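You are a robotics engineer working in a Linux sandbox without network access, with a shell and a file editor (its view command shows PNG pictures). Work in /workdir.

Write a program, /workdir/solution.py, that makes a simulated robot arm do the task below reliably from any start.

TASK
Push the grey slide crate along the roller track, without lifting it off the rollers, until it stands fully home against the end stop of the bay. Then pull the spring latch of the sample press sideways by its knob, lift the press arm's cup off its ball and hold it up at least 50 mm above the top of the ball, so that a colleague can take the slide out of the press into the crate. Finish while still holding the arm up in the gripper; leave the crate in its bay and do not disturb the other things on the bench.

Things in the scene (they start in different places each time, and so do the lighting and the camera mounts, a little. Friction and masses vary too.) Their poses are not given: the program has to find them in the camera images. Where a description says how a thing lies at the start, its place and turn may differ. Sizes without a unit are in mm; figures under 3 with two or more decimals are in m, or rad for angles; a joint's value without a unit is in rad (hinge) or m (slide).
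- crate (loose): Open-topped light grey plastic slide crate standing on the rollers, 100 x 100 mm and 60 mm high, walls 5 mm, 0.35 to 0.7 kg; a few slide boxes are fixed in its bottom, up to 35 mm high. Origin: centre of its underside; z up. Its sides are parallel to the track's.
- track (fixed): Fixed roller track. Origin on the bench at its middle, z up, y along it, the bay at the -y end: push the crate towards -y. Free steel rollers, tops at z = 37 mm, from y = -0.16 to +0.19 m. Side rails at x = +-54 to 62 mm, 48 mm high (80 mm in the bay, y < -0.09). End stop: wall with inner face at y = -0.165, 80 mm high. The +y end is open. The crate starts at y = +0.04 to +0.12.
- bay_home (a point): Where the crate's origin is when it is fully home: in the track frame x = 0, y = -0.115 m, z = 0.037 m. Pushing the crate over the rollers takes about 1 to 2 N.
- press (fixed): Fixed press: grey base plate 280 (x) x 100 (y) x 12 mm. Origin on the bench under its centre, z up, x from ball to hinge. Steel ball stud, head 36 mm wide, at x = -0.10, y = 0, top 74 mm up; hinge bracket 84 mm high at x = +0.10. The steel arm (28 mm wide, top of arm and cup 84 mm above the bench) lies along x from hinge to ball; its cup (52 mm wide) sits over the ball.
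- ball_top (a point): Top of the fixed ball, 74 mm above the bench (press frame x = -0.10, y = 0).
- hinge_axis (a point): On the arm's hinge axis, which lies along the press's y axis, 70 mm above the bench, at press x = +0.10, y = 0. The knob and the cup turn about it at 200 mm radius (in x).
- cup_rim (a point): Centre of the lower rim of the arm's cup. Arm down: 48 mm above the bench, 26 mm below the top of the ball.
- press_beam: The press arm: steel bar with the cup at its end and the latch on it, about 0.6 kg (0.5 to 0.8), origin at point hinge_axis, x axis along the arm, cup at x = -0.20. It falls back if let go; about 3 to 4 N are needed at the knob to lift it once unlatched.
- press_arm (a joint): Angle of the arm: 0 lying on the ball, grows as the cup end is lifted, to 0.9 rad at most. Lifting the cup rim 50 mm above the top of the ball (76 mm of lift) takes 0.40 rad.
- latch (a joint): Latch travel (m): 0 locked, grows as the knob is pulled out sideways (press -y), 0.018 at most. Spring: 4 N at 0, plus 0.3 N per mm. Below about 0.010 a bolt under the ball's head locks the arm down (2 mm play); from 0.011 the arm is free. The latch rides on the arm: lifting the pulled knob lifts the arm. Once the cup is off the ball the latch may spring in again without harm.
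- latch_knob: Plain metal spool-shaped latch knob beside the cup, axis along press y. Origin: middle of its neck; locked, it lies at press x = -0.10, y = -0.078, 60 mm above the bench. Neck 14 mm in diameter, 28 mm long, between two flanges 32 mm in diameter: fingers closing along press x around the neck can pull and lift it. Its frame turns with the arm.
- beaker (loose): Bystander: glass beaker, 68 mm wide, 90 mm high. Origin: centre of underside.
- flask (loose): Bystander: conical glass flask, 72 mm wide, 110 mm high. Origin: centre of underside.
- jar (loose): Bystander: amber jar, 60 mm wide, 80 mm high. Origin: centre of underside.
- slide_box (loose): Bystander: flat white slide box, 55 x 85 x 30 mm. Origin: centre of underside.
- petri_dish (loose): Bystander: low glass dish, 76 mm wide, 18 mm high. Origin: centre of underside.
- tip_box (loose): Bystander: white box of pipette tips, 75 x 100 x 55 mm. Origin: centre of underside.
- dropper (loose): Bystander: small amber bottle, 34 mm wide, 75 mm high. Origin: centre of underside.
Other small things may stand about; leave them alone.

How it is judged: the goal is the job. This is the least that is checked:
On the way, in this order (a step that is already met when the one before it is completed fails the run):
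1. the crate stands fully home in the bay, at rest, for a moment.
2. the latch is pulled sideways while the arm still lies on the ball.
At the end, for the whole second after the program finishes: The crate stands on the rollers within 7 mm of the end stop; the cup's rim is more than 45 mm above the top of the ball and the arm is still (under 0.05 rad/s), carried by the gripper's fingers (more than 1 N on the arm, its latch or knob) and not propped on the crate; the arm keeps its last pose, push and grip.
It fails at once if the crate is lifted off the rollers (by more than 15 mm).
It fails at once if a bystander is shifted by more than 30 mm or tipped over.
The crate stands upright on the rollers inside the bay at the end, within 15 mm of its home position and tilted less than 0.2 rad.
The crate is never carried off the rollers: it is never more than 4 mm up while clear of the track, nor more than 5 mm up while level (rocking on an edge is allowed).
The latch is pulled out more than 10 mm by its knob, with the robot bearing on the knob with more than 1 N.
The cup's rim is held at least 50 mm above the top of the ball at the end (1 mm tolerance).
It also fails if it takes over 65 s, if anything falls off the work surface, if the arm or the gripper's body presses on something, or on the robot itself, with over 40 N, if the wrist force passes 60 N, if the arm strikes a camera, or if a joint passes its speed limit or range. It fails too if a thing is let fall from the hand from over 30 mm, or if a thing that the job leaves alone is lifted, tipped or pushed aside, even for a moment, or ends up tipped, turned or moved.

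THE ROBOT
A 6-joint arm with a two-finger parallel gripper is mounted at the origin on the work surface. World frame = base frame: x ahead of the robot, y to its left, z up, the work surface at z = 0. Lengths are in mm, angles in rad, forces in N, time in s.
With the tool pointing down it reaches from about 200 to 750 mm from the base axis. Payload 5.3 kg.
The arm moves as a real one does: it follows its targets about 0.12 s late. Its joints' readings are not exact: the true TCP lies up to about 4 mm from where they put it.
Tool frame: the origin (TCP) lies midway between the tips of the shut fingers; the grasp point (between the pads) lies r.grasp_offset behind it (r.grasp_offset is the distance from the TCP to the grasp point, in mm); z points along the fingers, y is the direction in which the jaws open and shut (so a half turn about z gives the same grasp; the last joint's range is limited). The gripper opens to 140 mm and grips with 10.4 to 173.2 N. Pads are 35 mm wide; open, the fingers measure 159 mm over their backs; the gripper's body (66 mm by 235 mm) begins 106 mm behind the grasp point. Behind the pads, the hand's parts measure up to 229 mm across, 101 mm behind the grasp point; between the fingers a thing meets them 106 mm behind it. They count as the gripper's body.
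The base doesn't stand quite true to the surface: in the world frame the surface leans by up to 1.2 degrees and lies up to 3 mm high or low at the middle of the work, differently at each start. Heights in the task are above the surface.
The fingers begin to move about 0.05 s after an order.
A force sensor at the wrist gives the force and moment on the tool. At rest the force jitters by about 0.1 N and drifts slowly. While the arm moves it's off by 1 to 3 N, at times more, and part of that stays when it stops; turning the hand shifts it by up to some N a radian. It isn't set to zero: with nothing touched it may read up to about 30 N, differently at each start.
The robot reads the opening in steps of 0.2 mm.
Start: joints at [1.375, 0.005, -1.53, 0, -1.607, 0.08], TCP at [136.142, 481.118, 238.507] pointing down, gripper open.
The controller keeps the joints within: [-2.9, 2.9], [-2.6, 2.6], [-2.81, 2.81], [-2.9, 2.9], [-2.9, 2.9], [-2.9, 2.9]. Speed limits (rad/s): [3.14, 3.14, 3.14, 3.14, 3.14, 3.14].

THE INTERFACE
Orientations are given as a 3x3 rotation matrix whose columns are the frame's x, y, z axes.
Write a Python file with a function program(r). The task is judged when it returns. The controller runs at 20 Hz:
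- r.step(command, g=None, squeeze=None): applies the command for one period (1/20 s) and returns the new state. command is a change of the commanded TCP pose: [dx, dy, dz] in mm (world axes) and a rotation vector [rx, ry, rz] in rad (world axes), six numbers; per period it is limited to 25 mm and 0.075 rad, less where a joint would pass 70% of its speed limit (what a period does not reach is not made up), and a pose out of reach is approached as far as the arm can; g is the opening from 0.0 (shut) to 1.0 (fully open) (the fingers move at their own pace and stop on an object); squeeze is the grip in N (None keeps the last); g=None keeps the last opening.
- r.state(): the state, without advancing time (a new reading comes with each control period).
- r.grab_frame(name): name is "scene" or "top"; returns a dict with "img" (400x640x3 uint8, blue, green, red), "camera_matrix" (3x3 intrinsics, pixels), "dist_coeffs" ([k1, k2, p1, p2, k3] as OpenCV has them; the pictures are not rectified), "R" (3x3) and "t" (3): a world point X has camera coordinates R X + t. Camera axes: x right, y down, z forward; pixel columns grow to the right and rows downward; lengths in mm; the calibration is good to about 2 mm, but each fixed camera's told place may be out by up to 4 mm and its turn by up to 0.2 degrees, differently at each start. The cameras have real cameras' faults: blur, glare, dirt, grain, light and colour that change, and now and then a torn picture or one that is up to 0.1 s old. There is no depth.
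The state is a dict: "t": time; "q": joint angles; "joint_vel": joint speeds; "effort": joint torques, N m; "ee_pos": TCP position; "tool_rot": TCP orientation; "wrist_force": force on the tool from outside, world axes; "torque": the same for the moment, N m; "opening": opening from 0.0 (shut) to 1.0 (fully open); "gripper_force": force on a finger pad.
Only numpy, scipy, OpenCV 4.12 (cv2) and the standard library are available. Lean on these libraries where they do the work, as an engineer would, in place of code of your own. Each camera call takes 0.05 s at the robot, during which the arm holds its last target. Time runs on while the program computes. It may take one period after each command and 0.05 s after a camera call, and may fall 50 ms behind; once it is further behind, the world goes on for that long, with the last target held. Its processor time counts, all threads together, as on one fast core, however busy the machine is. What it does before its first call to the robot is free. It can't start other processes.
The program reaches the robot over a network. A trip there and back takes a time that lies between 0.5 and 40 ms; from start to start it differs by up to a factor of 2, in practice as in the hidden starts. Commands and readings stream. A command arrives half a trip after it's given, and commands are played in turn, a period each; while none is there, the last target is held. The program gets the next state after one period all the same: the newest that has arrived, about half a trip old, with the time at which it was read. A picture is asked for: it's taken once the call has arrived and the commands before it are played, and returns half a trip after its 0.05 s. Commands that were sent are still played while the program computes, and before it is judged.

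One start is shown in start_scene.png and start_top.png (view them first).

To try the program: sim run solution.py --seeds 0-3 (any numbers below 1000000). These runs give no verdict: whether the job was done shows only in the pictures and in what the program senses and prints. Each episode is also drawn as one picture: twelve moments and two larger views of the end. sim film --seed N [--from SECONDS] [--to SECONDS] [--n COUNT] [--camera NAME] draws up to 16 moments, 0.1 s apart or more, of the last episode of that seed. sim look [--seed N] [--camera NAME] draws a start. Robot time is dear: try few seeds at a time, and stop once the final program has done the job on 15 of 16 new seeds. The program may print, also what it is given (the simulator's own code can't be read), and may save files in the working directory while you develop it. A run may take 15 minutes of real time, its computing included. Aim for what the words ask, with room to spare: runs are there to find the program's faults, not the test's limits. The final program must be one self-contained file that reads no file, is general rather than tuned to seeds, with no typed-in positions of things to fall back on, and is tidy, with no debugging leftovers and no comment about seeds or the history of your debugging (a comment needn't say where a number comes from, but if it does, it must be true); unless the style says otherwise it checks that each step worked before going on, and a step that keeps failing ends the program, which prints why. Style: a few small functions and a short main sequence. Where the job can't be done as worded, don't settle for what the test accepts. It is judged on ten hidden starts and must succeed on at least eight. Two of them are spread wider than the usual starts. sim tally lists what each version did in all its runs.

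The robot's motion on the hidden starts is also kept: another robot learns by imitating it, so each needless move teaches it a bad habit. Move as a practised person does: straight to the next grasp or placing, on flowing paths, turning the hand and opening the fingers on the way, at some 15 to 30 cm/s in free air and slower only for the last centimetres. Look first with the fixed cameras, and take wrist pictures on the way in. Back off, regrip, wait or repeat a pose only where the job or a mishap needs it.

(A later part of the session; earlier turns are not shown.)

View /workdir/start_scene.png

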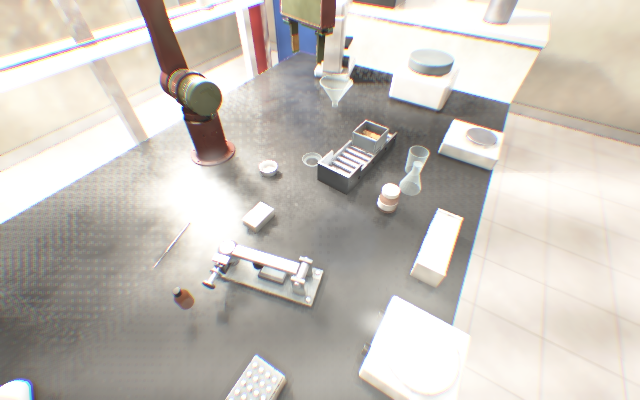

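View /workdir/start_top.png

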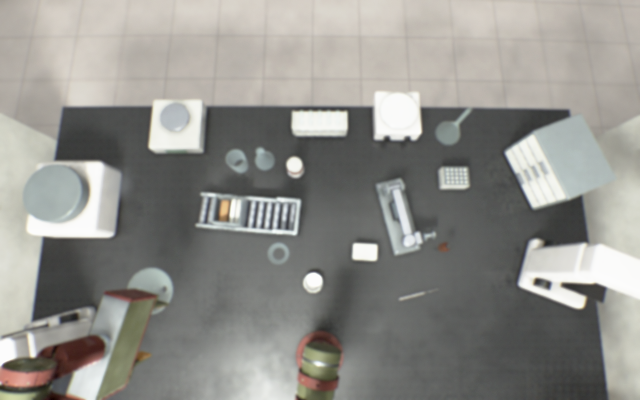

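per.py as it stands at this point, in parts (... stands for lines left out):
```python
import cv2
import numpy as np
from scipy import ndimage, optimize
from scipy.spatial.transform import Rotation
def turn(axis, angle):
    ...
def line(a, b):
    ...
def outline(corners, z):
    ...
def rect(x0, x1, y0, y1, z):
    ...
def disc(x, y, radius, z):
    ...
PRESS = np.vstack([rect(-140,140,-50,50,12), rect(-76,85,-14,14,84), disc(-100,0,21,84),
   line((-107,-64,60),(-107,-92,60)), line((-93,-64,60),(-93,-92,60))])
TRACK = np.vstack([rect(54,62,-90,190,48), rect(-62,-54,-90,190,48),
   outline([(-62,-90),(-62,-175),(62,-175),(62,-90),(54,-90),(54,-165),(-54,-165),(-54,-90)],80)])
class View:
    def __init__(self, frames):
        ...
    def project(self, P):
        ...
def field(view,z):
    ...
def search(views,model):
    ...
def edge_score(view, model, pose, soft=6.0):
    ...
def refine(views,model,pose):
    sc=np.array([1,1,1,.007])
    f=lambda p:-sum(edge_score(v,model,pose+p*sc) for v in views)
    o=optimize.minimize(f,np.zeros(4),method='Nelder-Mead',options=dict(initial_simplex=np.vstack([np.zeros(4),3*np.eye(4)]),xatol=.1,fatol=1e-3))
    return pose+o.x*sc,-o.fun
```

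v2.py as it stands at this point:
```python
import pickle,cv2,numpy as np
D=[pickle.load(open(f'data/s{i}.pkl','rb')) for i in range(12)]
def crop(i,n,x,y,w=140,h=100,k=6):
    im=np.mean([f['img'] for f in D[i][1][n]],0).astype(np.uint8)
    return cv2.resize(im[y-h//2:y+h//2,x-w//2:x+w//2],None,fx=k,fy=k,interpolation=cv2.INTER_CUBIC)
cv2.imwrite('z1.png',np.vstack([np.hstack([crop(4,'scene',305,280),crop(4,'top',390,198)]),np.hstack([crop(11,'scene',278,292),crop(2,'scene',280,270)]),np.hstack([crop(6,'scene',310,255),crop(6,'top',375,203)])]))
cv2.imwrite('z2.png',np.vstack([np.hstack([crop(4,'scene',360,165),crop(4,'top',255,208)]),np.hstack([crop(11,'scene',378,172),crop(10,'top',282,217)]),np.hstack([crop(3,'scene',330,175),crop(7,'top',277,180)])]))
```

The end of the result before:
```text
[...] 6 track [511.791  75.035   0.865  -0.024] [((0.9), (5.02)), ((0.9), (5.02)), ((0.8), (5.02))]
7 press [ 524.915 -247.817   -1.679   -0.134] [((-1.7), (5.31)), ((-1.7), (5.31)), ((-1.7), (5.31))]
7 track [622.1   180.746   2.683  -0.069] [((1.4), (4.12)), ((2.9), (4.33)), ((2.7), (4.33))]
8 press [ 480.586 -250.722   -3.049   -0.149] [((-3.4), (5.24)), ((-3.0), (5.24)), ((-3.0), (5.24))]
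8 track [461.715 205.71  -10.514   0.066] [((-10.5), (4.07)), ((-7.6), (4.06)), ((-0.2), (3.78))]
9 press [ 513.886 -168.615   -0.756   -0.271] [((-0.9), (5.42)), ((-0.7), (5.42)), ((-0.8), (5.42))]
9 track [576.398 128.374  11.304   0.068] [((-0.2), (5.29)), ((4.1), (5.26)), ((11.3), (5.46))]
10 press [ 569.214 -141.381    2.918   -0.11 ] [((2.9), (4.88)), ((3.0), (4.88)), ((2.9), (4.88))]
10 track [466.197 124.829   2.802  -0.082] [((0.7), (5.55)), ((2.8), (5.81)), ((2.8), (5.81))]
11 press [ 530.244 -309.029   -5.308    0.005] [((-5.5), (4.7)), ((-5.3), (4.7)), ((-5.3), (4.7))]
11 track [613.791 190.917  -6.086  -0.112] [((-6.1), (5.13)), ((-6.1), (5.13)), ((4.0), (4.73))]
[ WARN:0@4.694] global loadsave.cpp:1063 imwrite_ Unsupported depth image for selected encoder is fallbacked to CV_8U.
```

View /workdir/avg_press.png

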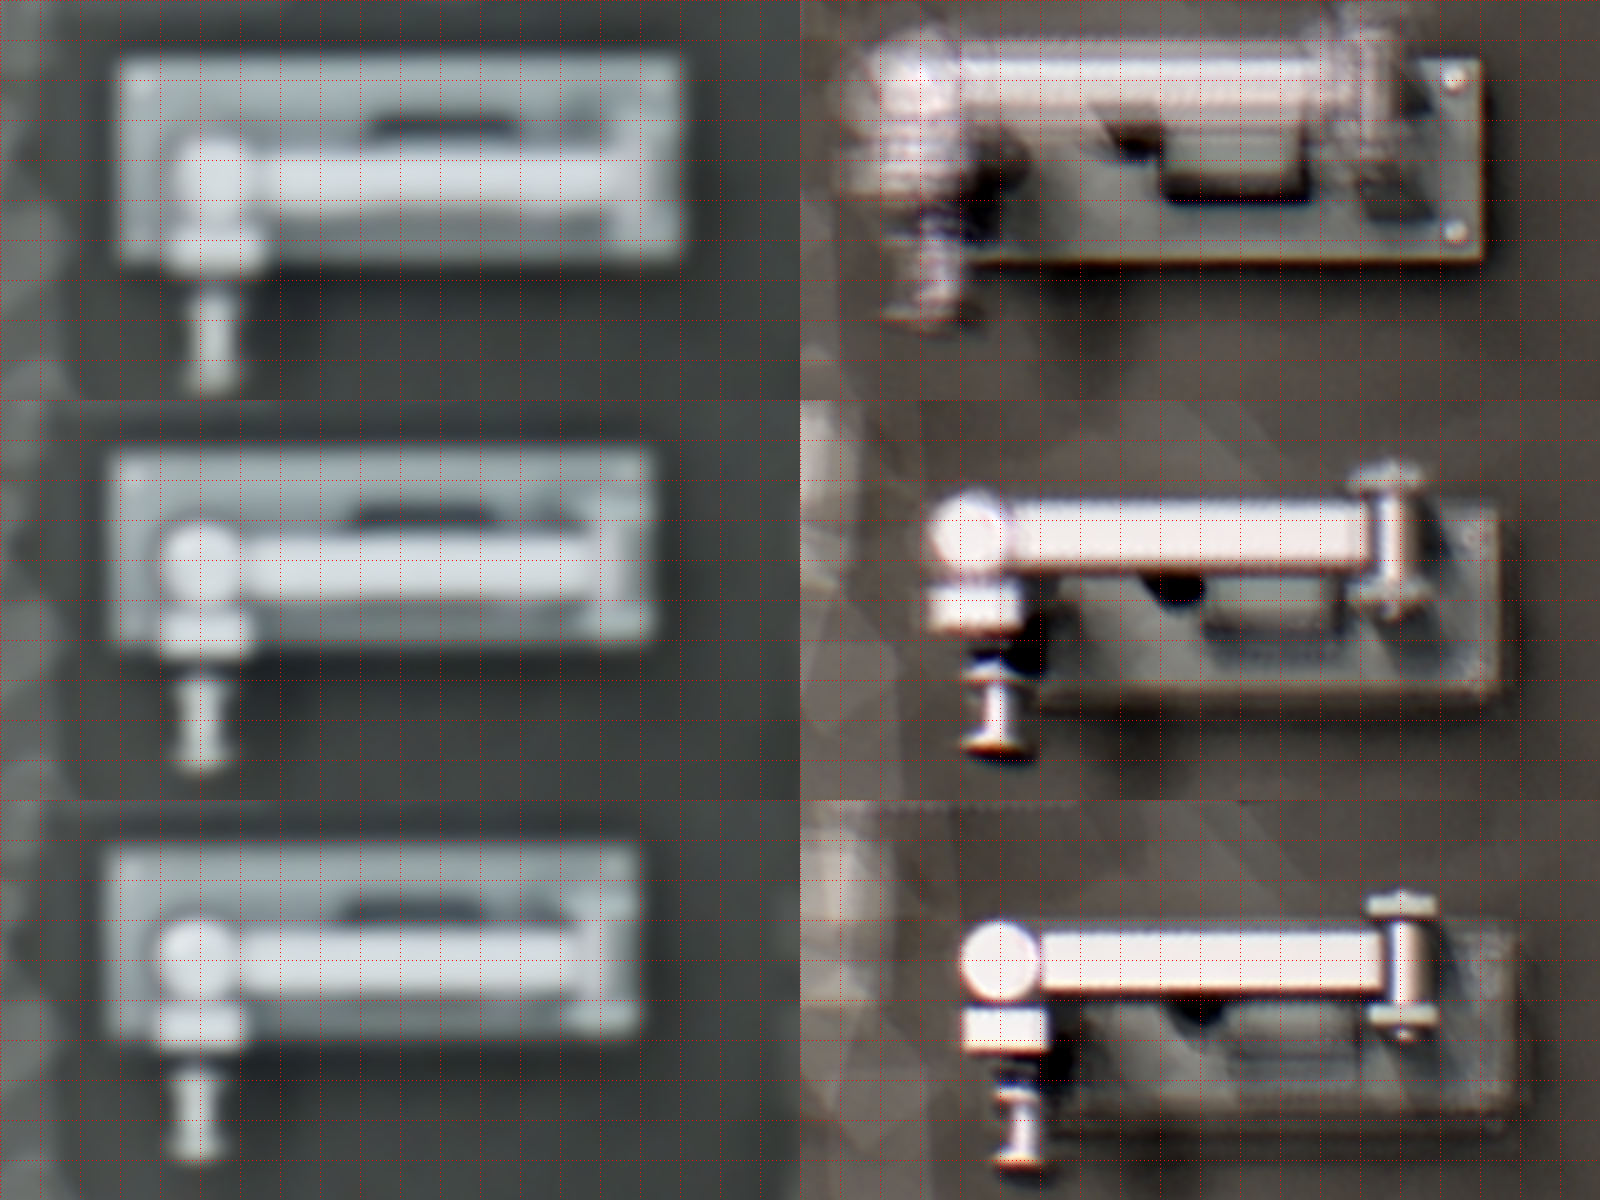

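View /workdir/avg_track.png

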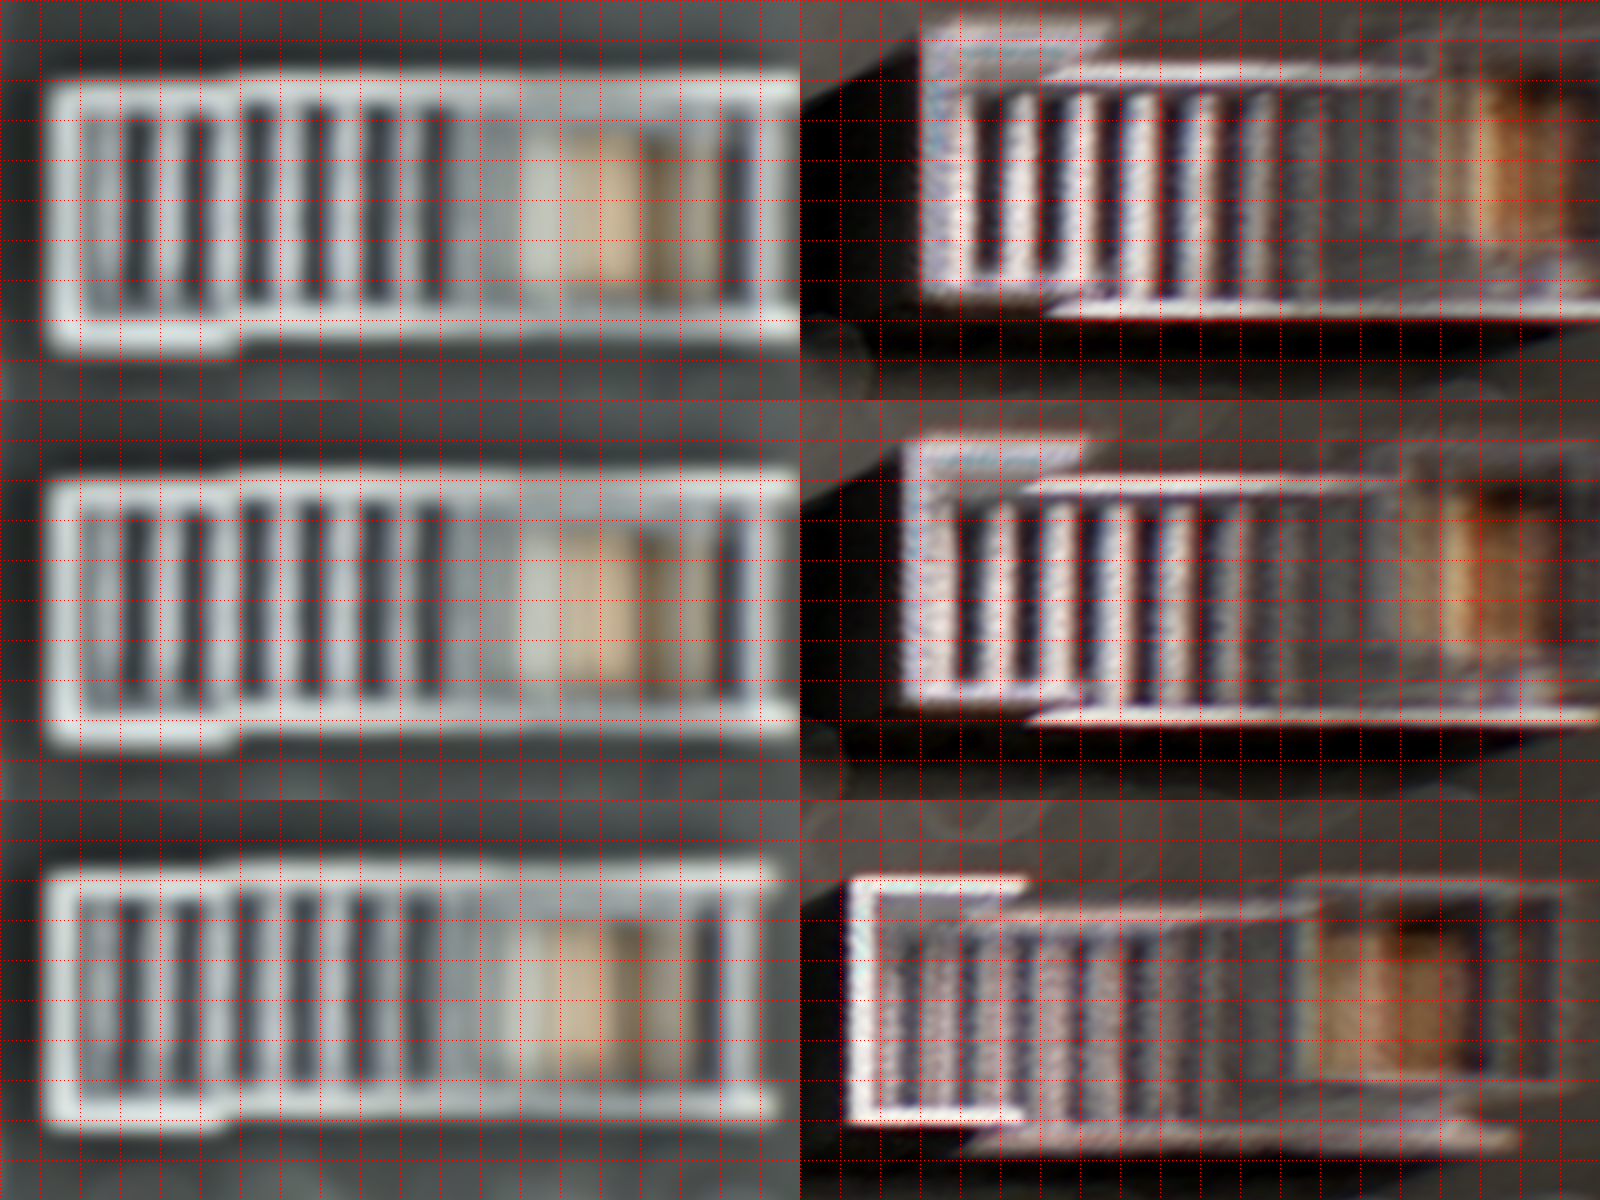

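```bash
cd /workdir; cat > per.py <<'E'
"""Push the slide crate home, then unlatch the press arm and hold it up. Units: mm, rad, N, s."""
from collections import namedtuple

import cv2
import numpy as np
from scipy import interpolate, ndimage, optimize
from scipy.spatial.transform import Rotation, Slerp


class Failure(Exception):
    """A step of the job did not work."""


def turn(axis, angle):
    return Rotation.from_euler(axis, angle).as_matrix()


class Frame(namedtuple("Frame", "origin R")):
    def at(self, *point):
        return self.origin + self.R @ np.array(point, float)


# ---- Edge models: rows of (point, direction); outlines run anticlockwise, seen from above ----

def line(a, b):
    a, b = np.array(a, float), np.array(b, float)
    length = np.linalg.norm(b - a)
    n = max(1, round(length / 4))
    points = a + np.outer((np.arange(n) + 0.5) / n, b - a)
    return np.hstack([points, np.tile((b - a) / length, (n, 1))])


def outline(corners, z):
    return np.vstack([line((*a, z), (*b, z)) for a, b in zip(corners, corners[1:] + corners[:1])])


def rect(x0, x1, y0, y1, z):
    return outline([(x0, y0), (x1, y0), (x1, y1), (x0, y1)], z)


def disc(x, y, radius, z):
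    angles = np.linspace(0, 2 * np.pi, 32, endpoint=False)
    return outline([(x + radius * np.cos(a), y + radius * np.sin(a)) for a in angles], z)


PRESS = np.vstack([
    rect(-140, 140, -50, 50, 12),                             # base plate
    rect(-78, 90, -14, 14, 84), disc(-100, 0, 20, 84),        # arm, top of the cup
    rect(84, 116, 23, 31, 84), rect(84, 116, -31, -23, 84),   # hinge bracket
    rect(-120, -80, -44, -24, 80),                            # latch housing
    rect(-107, -93, -92, -64, 60)])                           # neck of the knob
TRACK = np.vstack([
    rect(54, 62, -90, 198, 48), rect(-62, -54, -90, 198, 48),
    outline([(-62, -90), (-62, -175), (62, -175), (62, -90),
             (54, -90), (54, -165), (-54, -165), (-54, -90)], 80)])
CRATE = np.vstack([rect(-50, 50, -50, 50, 97), rect(45, -45, -45, 45, 97)])


# ---- Seeing ----

class View:
    """A fixed camera; the median of a few pictures is free of tears and most grain."""

    def __init__(self, r, name):
        shots = [r.grab_frame(name) for _ in range(3)]
        self.K, self.dist, self.R, self.t = (
            np.array(shots[0][key], float) for key in ("camera_matrix", "dist_coeffs", "R", "t"))
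        self.centre = -self.R.T @ self.t
        grey = np.median([cv2.cvtColor(s["img"], cv2.COLOR_BGR2GRAY) for s in shots], axis=0)
        self.grey = cv2.GaussianBlur(grey.astype(np.float32), (0, 0), 0.7)
        self.gradient = np.gradient(self.grey)

    def project(self, points):
        c = points @ self.R.T + self.t
        x, y = c[..., 0] / c[..., 2], c[..., 1] / c[..., 2]
        k1, k2, p1, p2, k3 = self.dist
        r2 = x * x + y * y
        gain = 1 + r2 * (k1 + r2 * (k2 + r2 * k3)) + 2 * (p1 * y + p2 * x)
        return np.stack([x * gain + p2 * r2, y * gain + p1 * r2], -1) * np.diag(self.K)[:2] + self.K[:2, 2]

    def edge_map(self, X, Y, z):
        """Edge directions (as doubled angles) on a level grid at height z."""
        pixels = self.project(np.dstack([X, Y, np.full_like(X, z)])).astype(np.float32)
        plan = cv2.remap(self.grey, pixels, None, cv2.INTER_LINEAR, borderMode=cv2.BORDER_REPLICATE)
        gy, gx = np.gradient(cv2.GaussianBlur(plan, (0, 0), 0.6))
        return np.dstack([gy * gy - gx * gx, -2 * gx * gy]) / (gx * gx + gy * gy + 9)[..., None]

    def match(self, model, frame):
        """How well the picture's edges follow the model's; top faces tend to be the brighter side."""
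        points = model[:, :3] @ frame.R.T + frame.origin
        pixels = self.project(points)
        d = self.project(points + model[:, 3:] @ frame.R.T) - pixels
        dx, dy = d.T / np.linalg.norm(d, axis=1)
        gy, gx = (ndimage.map_coordinates(g, pixels.T[::-1], order=1) for g in self.gradient)
        inward, along = gx * dy - gy * dx, gx * dx + gy * dy
        strength = (inward ** 2 + 4) ** 0.25
        return np.mean(strength - (along ** 2 + 4) ** 0.25 + inward / strength)


def search(views, model, cell=4.0, half=54):
    """Rough (x, y, yaw) of a model, by template matching over the bench in front of the robot."""
    X, Y = np.meshgrid(np.arange(50, 1000, cell), np.arange(-750, 750, cell))
    heights, layer = np.unique(np.round(model[:, 2] / 10) * 10, return_inverse=True)
    maps = [cv2.GaussianBlur(sum(v.edge_map(X, Y, z) for v in views), (0, 0), 1.0) for z in heights]
    found = []
    for yaw in np.radians(np.arange(-60, 61, 4)):
        R = turn("z", yaw)
        i, j, _ = np.rint(R @ model[:, :3].T / cell).astype(int) + half
        dx, dy, _ = R @ model[:, 3:].T
        templates = np.zeros((len(heights), 2 * half + 1, 2 * half + 1, 2), np.float32)
        np.add.at(templates, (layer, j, i), np.c_[dx * dx - dy * dy, 2 * dx * dy])
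        scores = sum(cv2.matchTemplate(m, t, cv2.TM_CCORR) for m, t in zip(maps, templates))
        _, best, _, (col, row) = cv2.minMaxLoc(scores)
        found.append((best / len(model) / len(views), X[0, col + half], Y[row + half, 0], yaw))
    return max(found)


def refine(view, model, x, y, yaw):
    """The frame on z = 0 in which one camera sees the model."""
    def frame(p):
        return Frame(np.array([x + p[0], y + p[1], 0]), turn("z", yaw + p[2] / 150))

    def cost(p):
        return -view.match(model, frame(p))

    start = optimize.brute(cost, (slice(-9, 10, 3), slice(-9, 10, 3), slice(-4, 5, 4)), finish=None)
    options = {"initial_simplex": start + 1.5 * np.eye(4, 3), "xatol": 0.1, "fatol": 0.01}
    return frame(optimize.minimize(cost, start, method="Nelder-Mead", options=options).x)


def fuse(views, frames, point):
    """One frame from the cameras' own: their rays to a model point meet, drawn towards z = 0."""
    R = Rotation.from_matrix([f.R for f in frames]).mean().as_matrix()
    rows, values = [[0, 0, 0.6]], [0.6 * point[2]]
    for view, frame in zip(views, frames):
        ray = frame.at(*point) - view.centre
        across = np.eye(3) - np.outer(ray, ray) / (ray @ ray)
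        rows.extend(across)
        values.extend(across @ view.centre)
    return Frame(np.linalg.lstsq(rows, values, rcond=None)[0] - R @ point, R)
E
cat > t3.py <<'E'
from per import *
import pickle,time,sys
np.set_printoptions(precision=1,suppress=True)
class Rb:
    def __init__(s,f): s.f={k:list(v) for k,v in f.items()}
    def grab_frame(s,n): return s.f[n].pop()
yaw=lambda f:round(np.arctan2(f.R[1,0],f.R[0,0]),3)
tiles=[]
for i in range(12):
    s,f=pickle.load(open(f'data/s{i}.pkl','rb')); r=Rb(f); t=time.process_time()
    V=[View(r,n) for n in('top','scene')]; row=[]
    for nm,M,pt in(('press',PRESS,(-40,0,60)),('track',TRACK,(0,-50,60))):
        sc,*c=search(V,M); F=[refine(v,M,*c) for v in V]; G=fuse(V,F,pt)
        ex='';MM=M
        if nm=='track':
            ys=np.arange(0,160,2.); S=np.array([[v.match(CRATE,Frame(g.at(0,y,0),g.R)) for y in ys] for v,g in zip(V,F)])
            T=S.sum(0);y=ys[T.argmax()]; ex=(ys[S.argmax(1)],y,T.max().round(2),T[abs(ys-y)>10].max().round(2)); MM=np.vstack([M,CRATE+[0,y,0,0,0,0]])
        print(i,nm,round(sc,2),G.origin,F[1].at(*pt)-F[0].at(*pt),yaw(F[0]),yaw(F[1]),np.array([v.match(M,g) for v,g in zip(V,F)]),*ex)
        for v,g,n in zip(V,F,('top','scene')):
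            p=v.project(MM[:,:3]@g.R.T+g.origin); c0=((p.max(0)+p.min(0))/2).astype(int)-[60,48]
            im=cv2.resize(f[n][0]['img'][c0[1]:c0[1]+96,c0[0]:c0[0]+120],None,fx=3,fy=3,interpolation=cv2.INTER_CUBIC)
            for q in ((p-c0+.5)*3).astype(int): cv2.circle(im,tuple(map(int,q)),0,(0,0,255),-1)
            row.append(im)
    tiles.append(np.hstack(row)); print('  cpu',round(time.process_time()-t,2))
cv2.imwrite('o1.png',np.vstack([tiles[i] for i in (0,1,2,8,9,11)]))
E
python3 t3.py
```

View /workdir/o1.png

```text
0 press 0.52 [ 529.1 -161.2    2.3] [-6.5  0.3  0. ] -0.303 -0.306 [6.6 7. ]
0 track 0.6 [625.5  83.8   3.1] [-7.4  2.2  0. ] -0.123 -0.114 [5.7 7.5] [120. 126.] 126.0 6.79 4.55
  cpu 0.93
1 press 0.5 [ 537.6 -208.1   -4.4] [ 4.5 -7.5 -0. ] 0.026 0.007 [5.7 7.3]
1 track 0.55 [601.3 267.6  -4.8] [ 5.  -9.7  0. ] 0.107 0.108 [5.4 6.2] [110.  76.] 76.0 5.59 4.51
  cpu 0.91
2 press 0.55 [ 524.3 -269.5    0.1] [-3.1 -2.9  0. ] -0.212 -0.211 [5.4 6.9]
2 track 0.55 [559.1 179.9   2.6] [-6.6  1.7  0. ] -0.103 -0.09 [5.9 9.6] [ 40. 108.] 110.0 7.5 5.96
  cpu 0.89
3 press 0.51 [ 576.6 -184.8   -0.5] [ 0.6 -0.7  0. ] 0.005 0.019 [6.3 6.9]
3 track 0.62 [491.6 101.   -0.6] [ 1.3 -0.5 -0. ] 0.018 0.026 [7.6 6.9] [16. 76.] 76.0 8.37 6.3
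  cpu 0.9
4 press 0.51 [ 578.3 -237.4    1.6] [-0.2  4.  -0. ] -0.018 -0.023 [7.  8.4]
4 track 0.52 [526.1 257.1   3.1] [-1.8  7.6  0. ] -0.103 -0.101 [6.4 4.1] [ 4. 72.] 72.0 5.27 4.49
  cpu 0.93
5 press 0.51 [552.7 -35.6  -1.4] [ 1.9 -2.3  0. ] -0.167 -0.167 [5.8 6.9]
5 track 0.6 [428.9 314.2   1.8] [-3.1  2.9  0. ] -0.058 -0.04 [5.7 8.4] [106.  76.] 74.0 6.6 5.19
  cpu 0.9
6 press 0.52 [ 562.7 -190.     1.3] [ 0.9  3.8 -0. ] 0.213 0.201 [6.7 7.5]
6 track 0.63 [511.9  74.    1.3] [1.1 4.1 0. ] -0.024 -0.025 [7.1 5.6] [122. 100.] 96.0 5.47 4.65
  cpu 0.94
7 press 0.55 [ 524.3 -248.1   -1. ] [ 2.1 -0.7  0. ] -0.133 -0.133 [6.3 7.1]
7 track 0.6 [622.3 180.4   2.1] [0.1 5.8 0. ] -0.076 -0.069 [6.2 5.4] [114. 120.] 116.0 6.17 3.53
  cpu 0.96
8 press 0.53 [ 479.7 -250.8   -2.2] [ 5.2 -1.   0. ] -0.146 -0.15 [4.8 8.4]
8 track 0.54 [462.7 205.9  -2.6] [ 6.2 -2.5 -0. ] 0.069 0.07 [5.4 5.4] [ 8. 70.] 68.0 6.28 4.11
  cpu 0.96
9 press 0.51 [ 511.4 -168.7    3.4] [-8.1  1.8  0. ] -0.265 -0.271 [6.5 7.9]
9 track 0.58 [575.7 135.5   2.1] [-6.5  0.6  0. ] 0.066 0.07 [6.  7.7] [118. 118.] 118.0 7.91 5.96
  cpu 0.95
10 press 0.47 [ 567.7 -141.1    0.9] [2.5 4.3 0. ] -0.099 -0.112 [6.2 7.2]
10 track 0.54 [466.1 123.6   2.3] [ 0.1  6.3 -0. ] -0.083 -0.083 [7.  7.9] [88. 58.] 58.0 6.66 4.66
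  cpu 0.96
11 press 0.5 [ 529.3 -309.1   -2.5] [ 3.2 -3.3  0. ] -0.002 0.005 [3.8 8. ]
11 track 0.56 [613.6 189.3  -2.4] [ 3.7 -3.4  0. ] -0.111 -0.113 [4.8 7.6] [ 86. 112.] 112.0 5.12 3.39
  cpu 0.95
```

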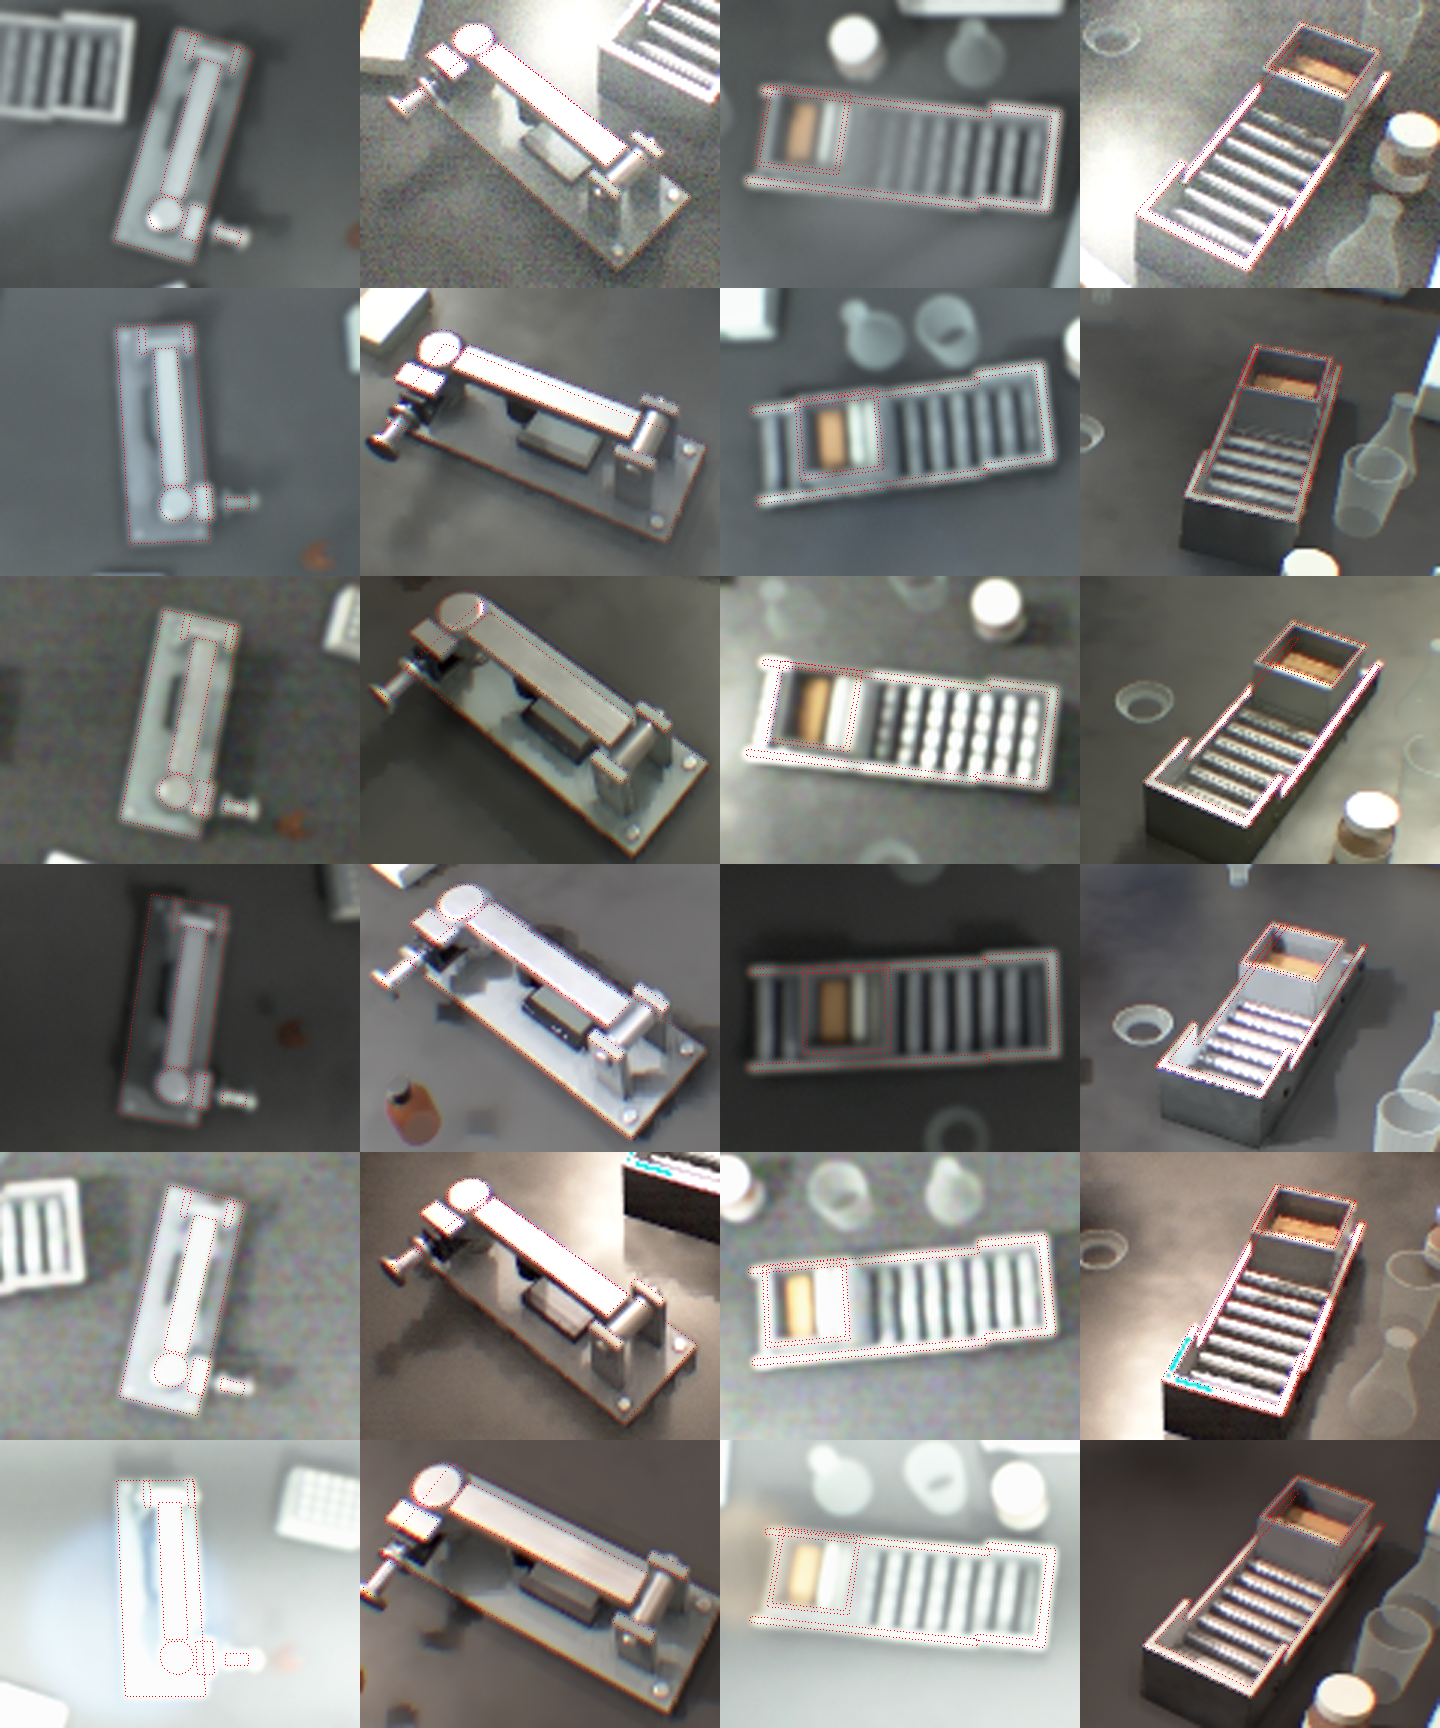

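```bash
cd /workdir; cat > t4.py <<'E'
from per import *
import pickle
class Rb:
    def __init__(s,f): s.f={k:list(v) for k,v in f.items()}
    def grab_frame(s,n): return s.f[n].pop()
yc=[126,76,108,76,72,76,100,120,70,118,58,112]
for i in range(12):
    s,f=pickle.load(open(f'data/s{i}.pkl','rb')); r=Rb(f)
    V=[View(r,n) for n in('top','scene')]
    sc,*c=search(V,TRACK); g=refine(V[0],TRACK,*c)
    X,Y=np.meshgrid(np.arange(-50,51.),np.arange(-50,51.))
    m=V[0].project(np.dstack([X,Y+yc[i],X*0+70])@g.R.T+g.origin).astype(np.float32)
    im=cv2.remap(np.median([k['img'] for k in f['top']],0).astype(np.float32),m,None,1); w=im[...,2]-im[...,0]; w-=np.median(w); k=w>w.max()/2
    print(i,w.max().round(),X[k].min(),X[k].max(),Y[k].min(),Y[k].max())
    if i==4:
        o=optimize.least_squares(lambda P:np.r_[V[0].project(P)-[157,287],V[1].project(P)-[327,92]],[200,500,100]);print('funnel',o.x,o.fun)
E
python3 t4.py
cat > mot.py <<'E'


# ---- Moving ----

DT = 0.05
ACCEL = 700.0
JAWS_ALONG_X = np.array([[0.0, 1, 0], [1, 0, 0], [0, 0, -1]])


class Hand:
    """The commanded pose of the tool, and the wrist force since the last tare."""

    def __init__(self, r):
        self.r, self.state = r, r.state()
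        self.p, self.R = np.array(self.state["ee_pos"]), np.array(self.state["tool_rot"])
        self.speed = 0.0
        self.readings = [self.state["wrist_force"]]
        self.tare()

    def tare(self):
        self.zero = np.mean(self.readings[-3:], axis=0)

    @property
    def force(self):
        return self.state["wrist_force"] - self.zero

    @property
    def gap(self):
        return self.state["opening"] * 140

    def step(self, p, R=None, gap=None, squeeze=None):
        R = self.R if R is None else R
        command = np.r_[p - self.p, Rotation.from_matrix(R @ self.R.T).as_rotvec()]
        self.state = self.r.step(command, None if gap is None else gap / 140, squeeze)
        self.p, self.R, self.speed = p, R, np.linalg.norm(command[:3]) / DT
        self.readings.append(self.state["wrist_force"])

    def glide(self, points, R=None, gap=None, speed=280.0, end_speed=0.0, limit=20.0):
        """Flow past the points to the last one, turning on the way. False if stopped by a force."""
        control = np.array([self.p, *points])
        k = min(2, len(points))
        knots = np.r_[[0] * k, np.linspace(0, 1, len(control) - k + 1), [1] * k]
        curve = interpolate.BSpline(knots, control, k)(np.linspace(0, 1, 300))
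        arc = np.r_[0, np.cumsum(np.linalg.norm(np.diff(curve, axis=0), axis=1))]
        place = interpolate.interp1d(arc, curve, axis=0)
        attitude = Slerp([0, 1], Rotation.from_matrix([self.R, self.R if R is None else R]))
        s = 0.0
        while s < arc[-1]:
            braking = np.sqrt(end_speed ** 2 + ACCEL * 0.7 * (arc[-1] - s))
            s = min(arc[-1], s + DT * min(speed, self.speed + ACCEL * DT, braking))
            u = min(1.0, s / (0.7 * arc[-1]))
            self.step(place(s), attitude(u * u * (3 - 2 * u)).as_matrix(), gap)
            if np.linalg.norm(self.force) > limit:
                return False
        return True
E
cat > probe_main.py <<'E'
import pickle
def program(r):
    np.set_printoptions(precision=1,suppress=True)
    V=[View(r,n) for n in('top','scene')]
    sc,*c=search(V,TRACK); F=[refine(v,TRACK,*c) for v in V]; T=fuse(V,F,(0,-50,60))
    ys=np.arange(0,160,2.); y=ys[np.argmax([V[1].match(CRATE,Frame(F[1].at(0,y,0),F[1].R)) for y in ys])]
    sc,*c=search(V,PRESS); P=fuse(V,[refine(v,PRESS,*c) for v in V],(-40,0,60))
    h=Hand(r); pics=[]
    def log(tag,f): print(tag,round(h.state['t'],2),(h.p-f.origin)@f.R,(h.state['ee_pos']-f.origin)@f.R,h.force@f.R,round(h.gap,1),round(h.state['gripper_force'],1))
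    def snap(): pics.append((h.state,[r.grab_frame('scene') for _ in range(3)]))
    print(h.glide([T.at(0,y+90,230),T.at(0,y+90,62)],T.R@JAWS_ALONG_X,gap=56)); log('a',T)
    print(h.glide([T.at(0,-25,62)],speed=120,end_speed=15)); log('b',T)
    for i in range(60):
        h.step(h.p-T.R[:,1]*.75); log('c',T)
        if i==6:h.tare()
        if i>6 and h.force@T.R[:,1]>4: break
    for i in range(5): h.step(h.p); log('d',T)
    snap()
    print(h.glide([h.p+T.R@[0,15,10],h.p+T.R@[0,15,100],P.at(-100,-85,170),P.at(-100,-85,110)],P.R@JAWS_ALONG_X,limit=50))
    for i in range(5): h.step(h.p)
    log('e',P); snap(); h.tare()
    print(h.glide([P.at(-100,-85,47)],speed=50,limit=8))
    for i in range(5): h.step(h.p)
    snap(); h.tare()
    for i in range(20): h.step(h.p,gap=0,squeeze=10.4); log('g',P)
    snap()
    for i in range(20): h.step(h.p+P.R[:,0]*np.clip(.02*(h.force@P.R[:,0]),-.5,.5)); log('h',P)
    for i in range(4): h.step(h.p,gap=0,squeeze=40); log('i',P)
    for i in range(36):
        h.step(h.p-P.R[:,1]*.6); log('j',P)
        if np.linalg.norm(h.force)>15: break
    for i in range(5): h.step(h.p); log('k',P)
    snap()
    pickle.dump(pics,open('probe.pkl','wb'))
E
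cat per.py mot.py probe_main.py > probe.py; sim run probe.py --seeds 3
```

```text
0 70.0 -31.0 38.0 -6.0 23.0
1 84.0 -33.0 37.0 1.0 33.0
2 82.0 -38.0 38.0 -5.0 24.0
3 81.0 -40.0 32.0 4.0 33.0
4 69.0 -35.0 38.0 0.0 31.0
funnel [234.68957867 558.42012776 125.60591586] [ 0.07625437  0.12190581  0.18674154 -0.04517174]
5 72.0 -40.0 38.0 0.0 32.0
6 84.0 -34.0 40.0 -4.0 25.0
7 85.0 -40.0 26.0 -4.0 27.0
8 52.0 -31.0 38.0 5.0 34.0
9 95.0 -34.0 41.0 -3.0 31.0
10 72.0 -36.0 39.0 -2.0 29.0
11 63.0 -37.0 39.0 2.0 39.0
seed 3: ran (17.37 s, 0.83 s of it while the program computed)
  peaks (forces smoothed over 0.04 s; joint_speed as a share of its limit): {'wrist_N': 15.68, 'joint_speed': 0.3}
  printed:
    True
    a 3.61 [ -0. 166.  62.] [ -0.  166.1  66.4] [-0.1  0.1 -1. ] 56.0 0.0
    True
    b 5.41 [  0. -25.  62.] [  0.1 -20.7  62.5] [ 0.1 -0.1 -0.9] 56.0 0.4
    c 5.46 [ -0.  -25.8  62. ] [  0.1 -22.7  62.5] [ 0.2  0.1 -1. ] 56.0 0.3
    c 5.51 [ -0.  -26.5  62. ] [  0.1 -24.   62.5] [-0.   0.3 -1.4] 56.0 0.4
    c 5.56 [ -0.  -27.3  62. ] [  0.1 -25.   62.5] [ 0.2  0.6 -1.2] 56.0 0.4
    c 5.61 [ -0. -28.  62.] [  0.  -25.8  62.5] [ 0.   0.7 -1. ] 56.0 0.4
    c 5.66 [ -0.  -28.8  62. ] [  0.  -26.5  62.5] [-0.1  0.8 -0.9] 56.0 0.4
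    c 5.71 [ -0.  -29.5  62. ] [  0.  -27.2  62.5] [-0.2  1.1 -0.5] 56.0 0.4
    c 5.76 [ -0.  -30.3  62. ] [  0.  -27.9  62.4] [-0.   0.9 -0.6] 56.0 0.4
    c 5.81 [ -0. -31.  62.] [  0.  -28.7  62.4] [-0.  -0.1 -0.1] 56.0 0.4
    c 5.86 [ -0.  -31.8  62. ] [  0.  -29.4  62.5] [-0.   0.2 -0.4] 56.0 0.6
    c 5.91 [ -0.  -32.5  62. ] [  0.1 -30.1  62.5] [-0.3  0.3 -0.6] 56.0 0.5
    c 5.96 [ -0.  -33.3  62. ] [  0.1 -30.9  62.4] [ 0.1  0.1 -0.6] 56.0 0.5
    c 6.01 [ -0. -34.  62.] [  0.  -31.7  62.4] [-0.2  0.2 -0.7] 56.0 0.5
    c 6.06 [ -0.  -34.8  62. ] [  0.  -32.4  62.4] [-0.3  0.2 -0.4] 56.0 0.5
    c 6.11 [ -0.  -35.5  62. ] [  0.  -33.2  62.4] [ 0.   0.3 -0.5] 56.0 0.5
    c 6.16 [ -0.  -36.3  62. ] [  0.1 -34.   62.4] [-0.1  0.1 -0.5] 56.0 0.5
    c 6.21 [ -0. -37.  62.] [  0.  -34.7  62.4] [-0.1  0.  -0.4] 56.0 0.5
    c 6.26 [ -0.  -37.8  62. ] [  0.  -35.5  62.4] [-0.1  0.5 -0.4] 56.0 0.5
    c 6.31 [ -0.  -38.5  62. ] [  0.1 -36.2  62.4] [-0.1  0.3 -0.5] 56.0 0.5
    c 6.36 [ -0.  -39.3  62. ] [  0.1 -37.   62.4] [ 0.   0.4 -0.7] 56.0 0.5
    c 6.41 [ -0. -40.  62.] [  0.1 -37.8  62.4] [ 0.2  0.4 -0.7] 56.0 0.5
    c 6.46 [ -0.  -40.8  62. ] [  0.1 -38.5  62.4] [ 0.   0.  -0.4] 56.0 0.5
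    c 6.51 [ -0.  -41.5  62. ] [  0.1 -39.3  62.5] [-0.2  0.  -0.3] 56.0 0.5
    c 6.56 [ -0.  -42.3  62. ] [  0.  -40.   62.4] [-0.2  0.2 -0.3] 56.0 0.5
    c 6.61 [ -0. -43.  62.] [  0.  -40.7  62.4] [ 0.   0.3 -0.2] 56.0 0.5
    c 6.66 [ -0.  -43.8  62. ] [  0.1 -41.5  62.5] [-0.1  0.6 -0.4] 56.0 0.4
    c 6.71 [ -0.  -44.5  62. ] [  0.  -42.3  62.4] [-0.2  0.4 -0.4] 56.0 0.5
    c 6.76 [ -0.  -45.3  62. ] [  0.  -43.   62.5] [ 0.   0.4 -0.3] 56.0 0.4
    c 6.81 [ -0. -46.  62.] [  0.  -43.8  62.4] [-0.2  0.2 -0.4] 56.0 0.4
    c 6.86 [ -0.  -46.8  62. ] [  0.  -44.5  62.5] [-0.4  0.3 -0.6] 56.0 0.4
    c 6.91 [ -0.  -47.5  62. ] [  0.  -45.3  62.5] [-0.2  0.  -0.4] 56.0 0.4
    c 6.96 [ -0.  -48.3  62. ] [  0.  -46.   62.5] [-0.4  0.3 -0.4] 56.0 0.4
    c 7.01 [ -0. -49.  62.] [  0.  -46.6  62.5] [ 0.5  6.3 -0.1] 56.0 4.0
    d 7.06 [ -0. -49.  62.] [  0.1 -46.6  62.5] [-2.4 10.6 -0.4] 56.0 5.8
    d 7.11 [ -0. -49.  62.] [  0.1 -46.6  62.5] [-2.  11.1 -0.7] 56.0 6.1
    d 7.16 [ -0. -49.  62.] [  0.2 -46.6  62.5] [-1.9 11.2 -0.7] 56.0 6.1
    d 7.21 [ -0. -49.  62.] [  0.1 -46.6  62.6] [-1.9 11.4 -0.8] 56.0 6.1
    d 7.26 [ -0. -49.  62.] [  0.1 -46.6  62.5] [-1.9 11.4 -0.9] 56.0 6.2
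    True
    e 9.95 [-100.  -85.  110.] [-99.4 -84.8 111. ] [ 0.2 -1.1  0.5] 56.0 0.0
    True
    g 11.98 [-100.  -85.   47.] [-99.8 -84.8  47.5] [0.  0.  0.1] 56.0 0.0
    g 12.03 [-100.  -85.   47.] [-99.9 -84.8  47.5] [-0.1 -0.1  0. ] 52.5 0.0
    g 12.08 [-100.  -85.   47.] [-99.9 -84.8  47.5] [-0.1 -0.   0. ] 41.7 0.0
    g 12.13 [-100.  -85.   47.] [-100.   -84.8   47.5] [-3.5 -0.3  0.1] 31.7 2.1
    g 12.18 [-100.  -85.   47.] [-99.9 -84.8  47.5] [-2.6 -0.5  0.2] 31.4 9.7
    g 12.23 [-100.  -85.   47.] [-99.9 -84.8  47.5] [-2.8 -0.5  0.2] 31.4 10.8
    g 12.28 [-100.  -85.   47.] [-99.9 -84.8  47.5] [-2.8 -0.4  0.2] 31.4 10.5
    g 12.33 [-100.  -85.   47.] [-99.9 -84.8  47.5] [-2.7 -0.4  0.2] 31.4 10.4
    g 12.38 [-100.  -85.   47.] [-99.9 -84.8  47.5] [-2.8 -0.4  0.3] 31.4 10.4
    g 12.43 [-100.  -85.   47.] [-99.9 -84.8  47.5] [-2.8 -0.4  0.2] 31.4 10.4
    g 12.48 [-100.  -85.   47.] [-99.9 -84.8  47.5] [-2.8 -0.4  0.3] 31.4 10.4
    g 12.53 [-100.  -85.   47.] [-99.9 -84.8  47.5] [-2.8 -0.3  0.2] 31.4 10.4
    g 12.58 [-100.  -85.   47.] [-99.9 -84.8  47.5] [-2.8 -0.4  0.2] 31.4 10.4
    g 12.63 [-100.  -85.   47.] [-99.9 -84.8  47.5] [-2.8 -0.4  0.3] 31.4 10.4
    g 12.68 [-100.  -85.   47.] [-99.9 -84.8  47.5] [-2.8 -0.4  0.2] 31.4 10.4
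    g 12.73 [-100.  -85.   47.] [-99.9 -84.8  47.5] [-2.8 -0.4  0.3] 31.4 10.4
    g 12.78 [-100.  -85.   47.] [-99.9 -84.8  47.5] [-2.8 -0.4  0.2] 31.4 10.4
    g 12.83 [-100.  -85.   47.] [-99.9 -84.8  47.5] [-2.8 -0.5  0.3] 31.4 10.4
    g 12.88 [-100.  -85.   47.] [-99.9 -84.8  47.5] [-2.7 -0.4  0.1] 31.4 10.4
    g 12.93 [-100.  -85.   47.] [-99.9 -84.8  47.5] [-2.7 -0.4  0.2] 31.4 10.4
    h 13.18 [-100.1  -85.    47. ] [-99.9 -84.8  47.5] [-2.7 -0.4  0.3] 31.4 10.4
    h 13.22 [-100.1  -85.    47. ] [-99.9 -84.8  47.5] [-2.8 -0.4  0.3] 31.4 10.4
    h 13.28 [-100.2  -85.    47. ] [-99.9 -84.8  47.5] [-2.9 -0.5  0.3] 31.4 10.4
    h 13.32 [-100.2  -85.    47. ] [-99.9 -84.8  47.5] [-2.8 -0.3  0.3] 31.4 10.4
    h 13.38 [-100.3  -85.    47. ] [-100.   -84.8   47.4] [-1.  -1.7  1.4] 31.4 10.4
    h 13.43 [-100.3  -85.    47. ] [-100.   -84.8   47.4] [-0.9 -1.9  1.9] 31.4 10.4
    h 13.47 [-100.3  -85.    47. ] [-100.   -84.8   47.4] [-0.8 -2.   1.8] 31.4 10.4
    h 13.53 [-100.3  -85.    47. ] [-100.   -84.8   47.4] [-0.7 -1.9  1.9] 31.4 10.4
    h 13.57 [-100.3  -85.    47. ] [-100.   -84.8   47.4] [-0.8 -1.8  1.9] 31.4 10.4
    h 13.62 [-100.4  -85.    47. ] [-100.   -84.8   47.4] [-0.7 -1.9  1.9] 31.4 10.4
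    h 13.68 [-100.4  -85.    47. ] [-100.   -84.8   47.4] [-0.7 -1.9  1.8] 31.4 10.4
    h 13.72 [-100.4  -85.    47. ] [-100.   -84.8   47.4] [-0.5 -1.5  2.2] 31.4 10.4
    h 13.78 [-100.4  -85.    47. ] [-100.2  -84.8   47.3] [ 1.6 -0.8  3.9] 31.4 10.4
    h 13.82 [-100.4  -85.    47. ] [-100.2  -84.8   47.3] [ 2.1 -0.4  4. ] 31.4 10.4
    h 13.88 [-100.3  -85.    47. ] [-100.2  -84.8   47.3] [ 2.  -0.4  3.8] 31.4 10.4
    h 13.93 [-100.3  -85.    47. ] [-100.2  -84.8   47.3] [ 2.1 -0.3  3.8] 31.4 10.4
    h 13.97 [-100.2  -85.    47. ] [-100.2  -84.8   47.3] [ 2.  -0.3  3.8] 31.4 10.4
    h 14.03 [-100.2  -85.    47. ] [-100.2  -84.8   47.3] [ 2.  -0.4  3.9] 31.4 10.4
    h 14.07 [-100.2  -85.    47. ] [-100.2  -84.8   47.3] [ 2.  -0.3  3.8] 31.4 10.4
    h 14.12 [-100.1  -85.    47. ] [-100.2  -84.8   47.3] [ 2.1 -0.3  3.9] 31.4 10.4
    i 14.18 [-100.1  -85.    47. ] [-100.1  -84.9   47.3] [1.1 1.3 4.3] 31.0 41.0
    i 14.22 [-100.1  -85.    47. ] [-100.1  -84.8   47.2] [0.7 1.4 4.4] 31.0 40.0
    i 14.28 [-100.1  -85.    47. ] [-100.1  -84.8   47.3] [0.7 1.5 4.3] 31.0 40.0
    i 14.32 [-100.1  -85.    47. ] [-100.1  -84.8   47.2] [0.6 1.4 4.3] 31.0 40.0
    j 14.38 [-100.1  -85.6   47. ] [-100.1  -84.9   47.3] [0.6 1.5 4.4] 31.0 40.0
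    j 14.43 [-100.1  -86.2   47. ] [-100.1  -84.9   47.2] [0.7 1.5 4.4] 31.0 40.0
    j 14.47 [-100.1  -86.8   47. ] [-100.1  -84.9   47.2] [1.8 4.2 4.4] 31.0 40.0
    j 14.53 [-100.1  -87.4   47. ] [-100.2  -85.2   47.3] [3.7 4.4 4. ] 31.0 40.0
    j 14.57 [-100.1  -88.    47. ] [-100.4  -85.5   47.3] [6.2 4.1 3.8] 31.0 40.0
    j 14.62 [-100.1  -88.6   47. ] [-100.4  -85.8   47.3] [7.4 4.4 3.5] 31.0 40.0
    j 14.68 [-100.1  -89.2   47. ] [-100.4  -86.3   47.3] [7.3 4.5 4.2] 31.0 40.0
    j 14.72 [-100.1  -89.8   47. ] [-100.5  -86.8   47.1] [9.1 4.5 7.6] 31.0 40.0
    j 14.78 [-100.1  -90.4   47. ] [-100.5  -87.2   46.9] [10.   4.9  9. ] 31.0 40.0
    j 14.82 [-100.1  -91.    47. ] [-100.5  -87.8   47. ] [9.2 4.8 8.6] 31.0 40.0
    j 14.88 [-100.1  -91.6   47. ] [-100.5  -88.3   47. ] [9.  4.9 8.8] 31.0 40.0
    j 14.93 [-100.1  -92.2   47. ] [-100.5  -88.9   47. ] [8.6 5.  8.9] 31.0 40.0
    j 14.97 [-100.1  -92.8   47. ] [-100.5  -89.5   47. ] [8.2 5.4 9.2] 31.0 40.0
    j 15.03 [-100.1  -93.4   47. ] [-100.5  -90.1   46.9] [7.7 5.2 9.2] 31.0 40.0
    j 15.07 [-100.1  -94.    47. ] [-100.4  -90.7   46.9] [7.4 5.3 9.7] 31.0 40.0
    j 15.12 [-100.1  -94.6   47. ] [-100.4  -91.3   46.9] [ 7.3  5.6 10.1] 31.0 40.0
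    j 15.18 [-100.1  -95.2   47. ] [-100.4  -91.9   46.9] [ 7.   5.9 10.5] 31.0 40.0
    j 15.22 [-100.1  -95.8   47. ] [-100.4  -92.5   46.9] [ 6.3  6.  10.7] 31.0 40.0
    j 15.28 [-100.1  -96.4   47. ] [-100.4  -93.2   46.8] [ 5.9  6.3 10.9] 31.0 40.0
    j 15.32 [-100.1  -97.    47. ] [-100.4  -93.8   46.8] [ 5.6  6.6 11.3] 31.0 40.0
    j 15.38 [-100.1  -97.6   47. ] [-100.3  -94.4   46.8] [ 5.5  6.8 11.5] 31.0 40.0
    j 15.43 [-100.1  -98.2   47. ] [-100.3  -95.    46.8] [ 5.   6.9 11.7] 31.0 40.0
    j 15.47 [-100.1  -98.8   47. ] [-100.3  -95.6   46.7] [ 4.6  7.  11.8] 31.0 40.0
    j 15.53 [-100.1  -99.4   47. ] [-100.3  -96.2   46.7] [ 4.4  7.2 12.1] 31.0 40.0
    j 15.57 [-100.1 -100.    47. ] [-100.3  -96.8   46.7] [ 3.9  7.2 12.2] 31.0 40.0
    j 15.62 [-100.1 -100.6   47. ] [-100.3  -97.4   46.7] [ 3.6  7.7 12.9] 31.0 40.0
    k 15.68 [-100.1 -100.6   47. ] [-100.3  -98.    46.7] [ 3.4  7.8 13.1] 31.0 40.0
    k 15.72 [-100.1 -100.6   47. ] [-100.3  -98.5   46.7] [ 3.2  7.6 13.2] 31.0 40.0
    k 15.78 [-100.1 -100.6   47. ] [-100.3  -98.8   46.6] [ 3.2  7.9 13.3] 31.0 40.0
    k 15.82 [-100.1 -100.6   47. ] [-100.3  -98.9   46.7] [ 3.1  7.8 13.4] 31.0 40.0
    k 15.88 [-100.1 -100.6   47. ] [-100.3  -98.9   46.7] [ 3.1  7.9 13.5] 31.0 40.0
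seed 3 drawn, picture: /workdir/pics/film_13_3.png
1 run
```

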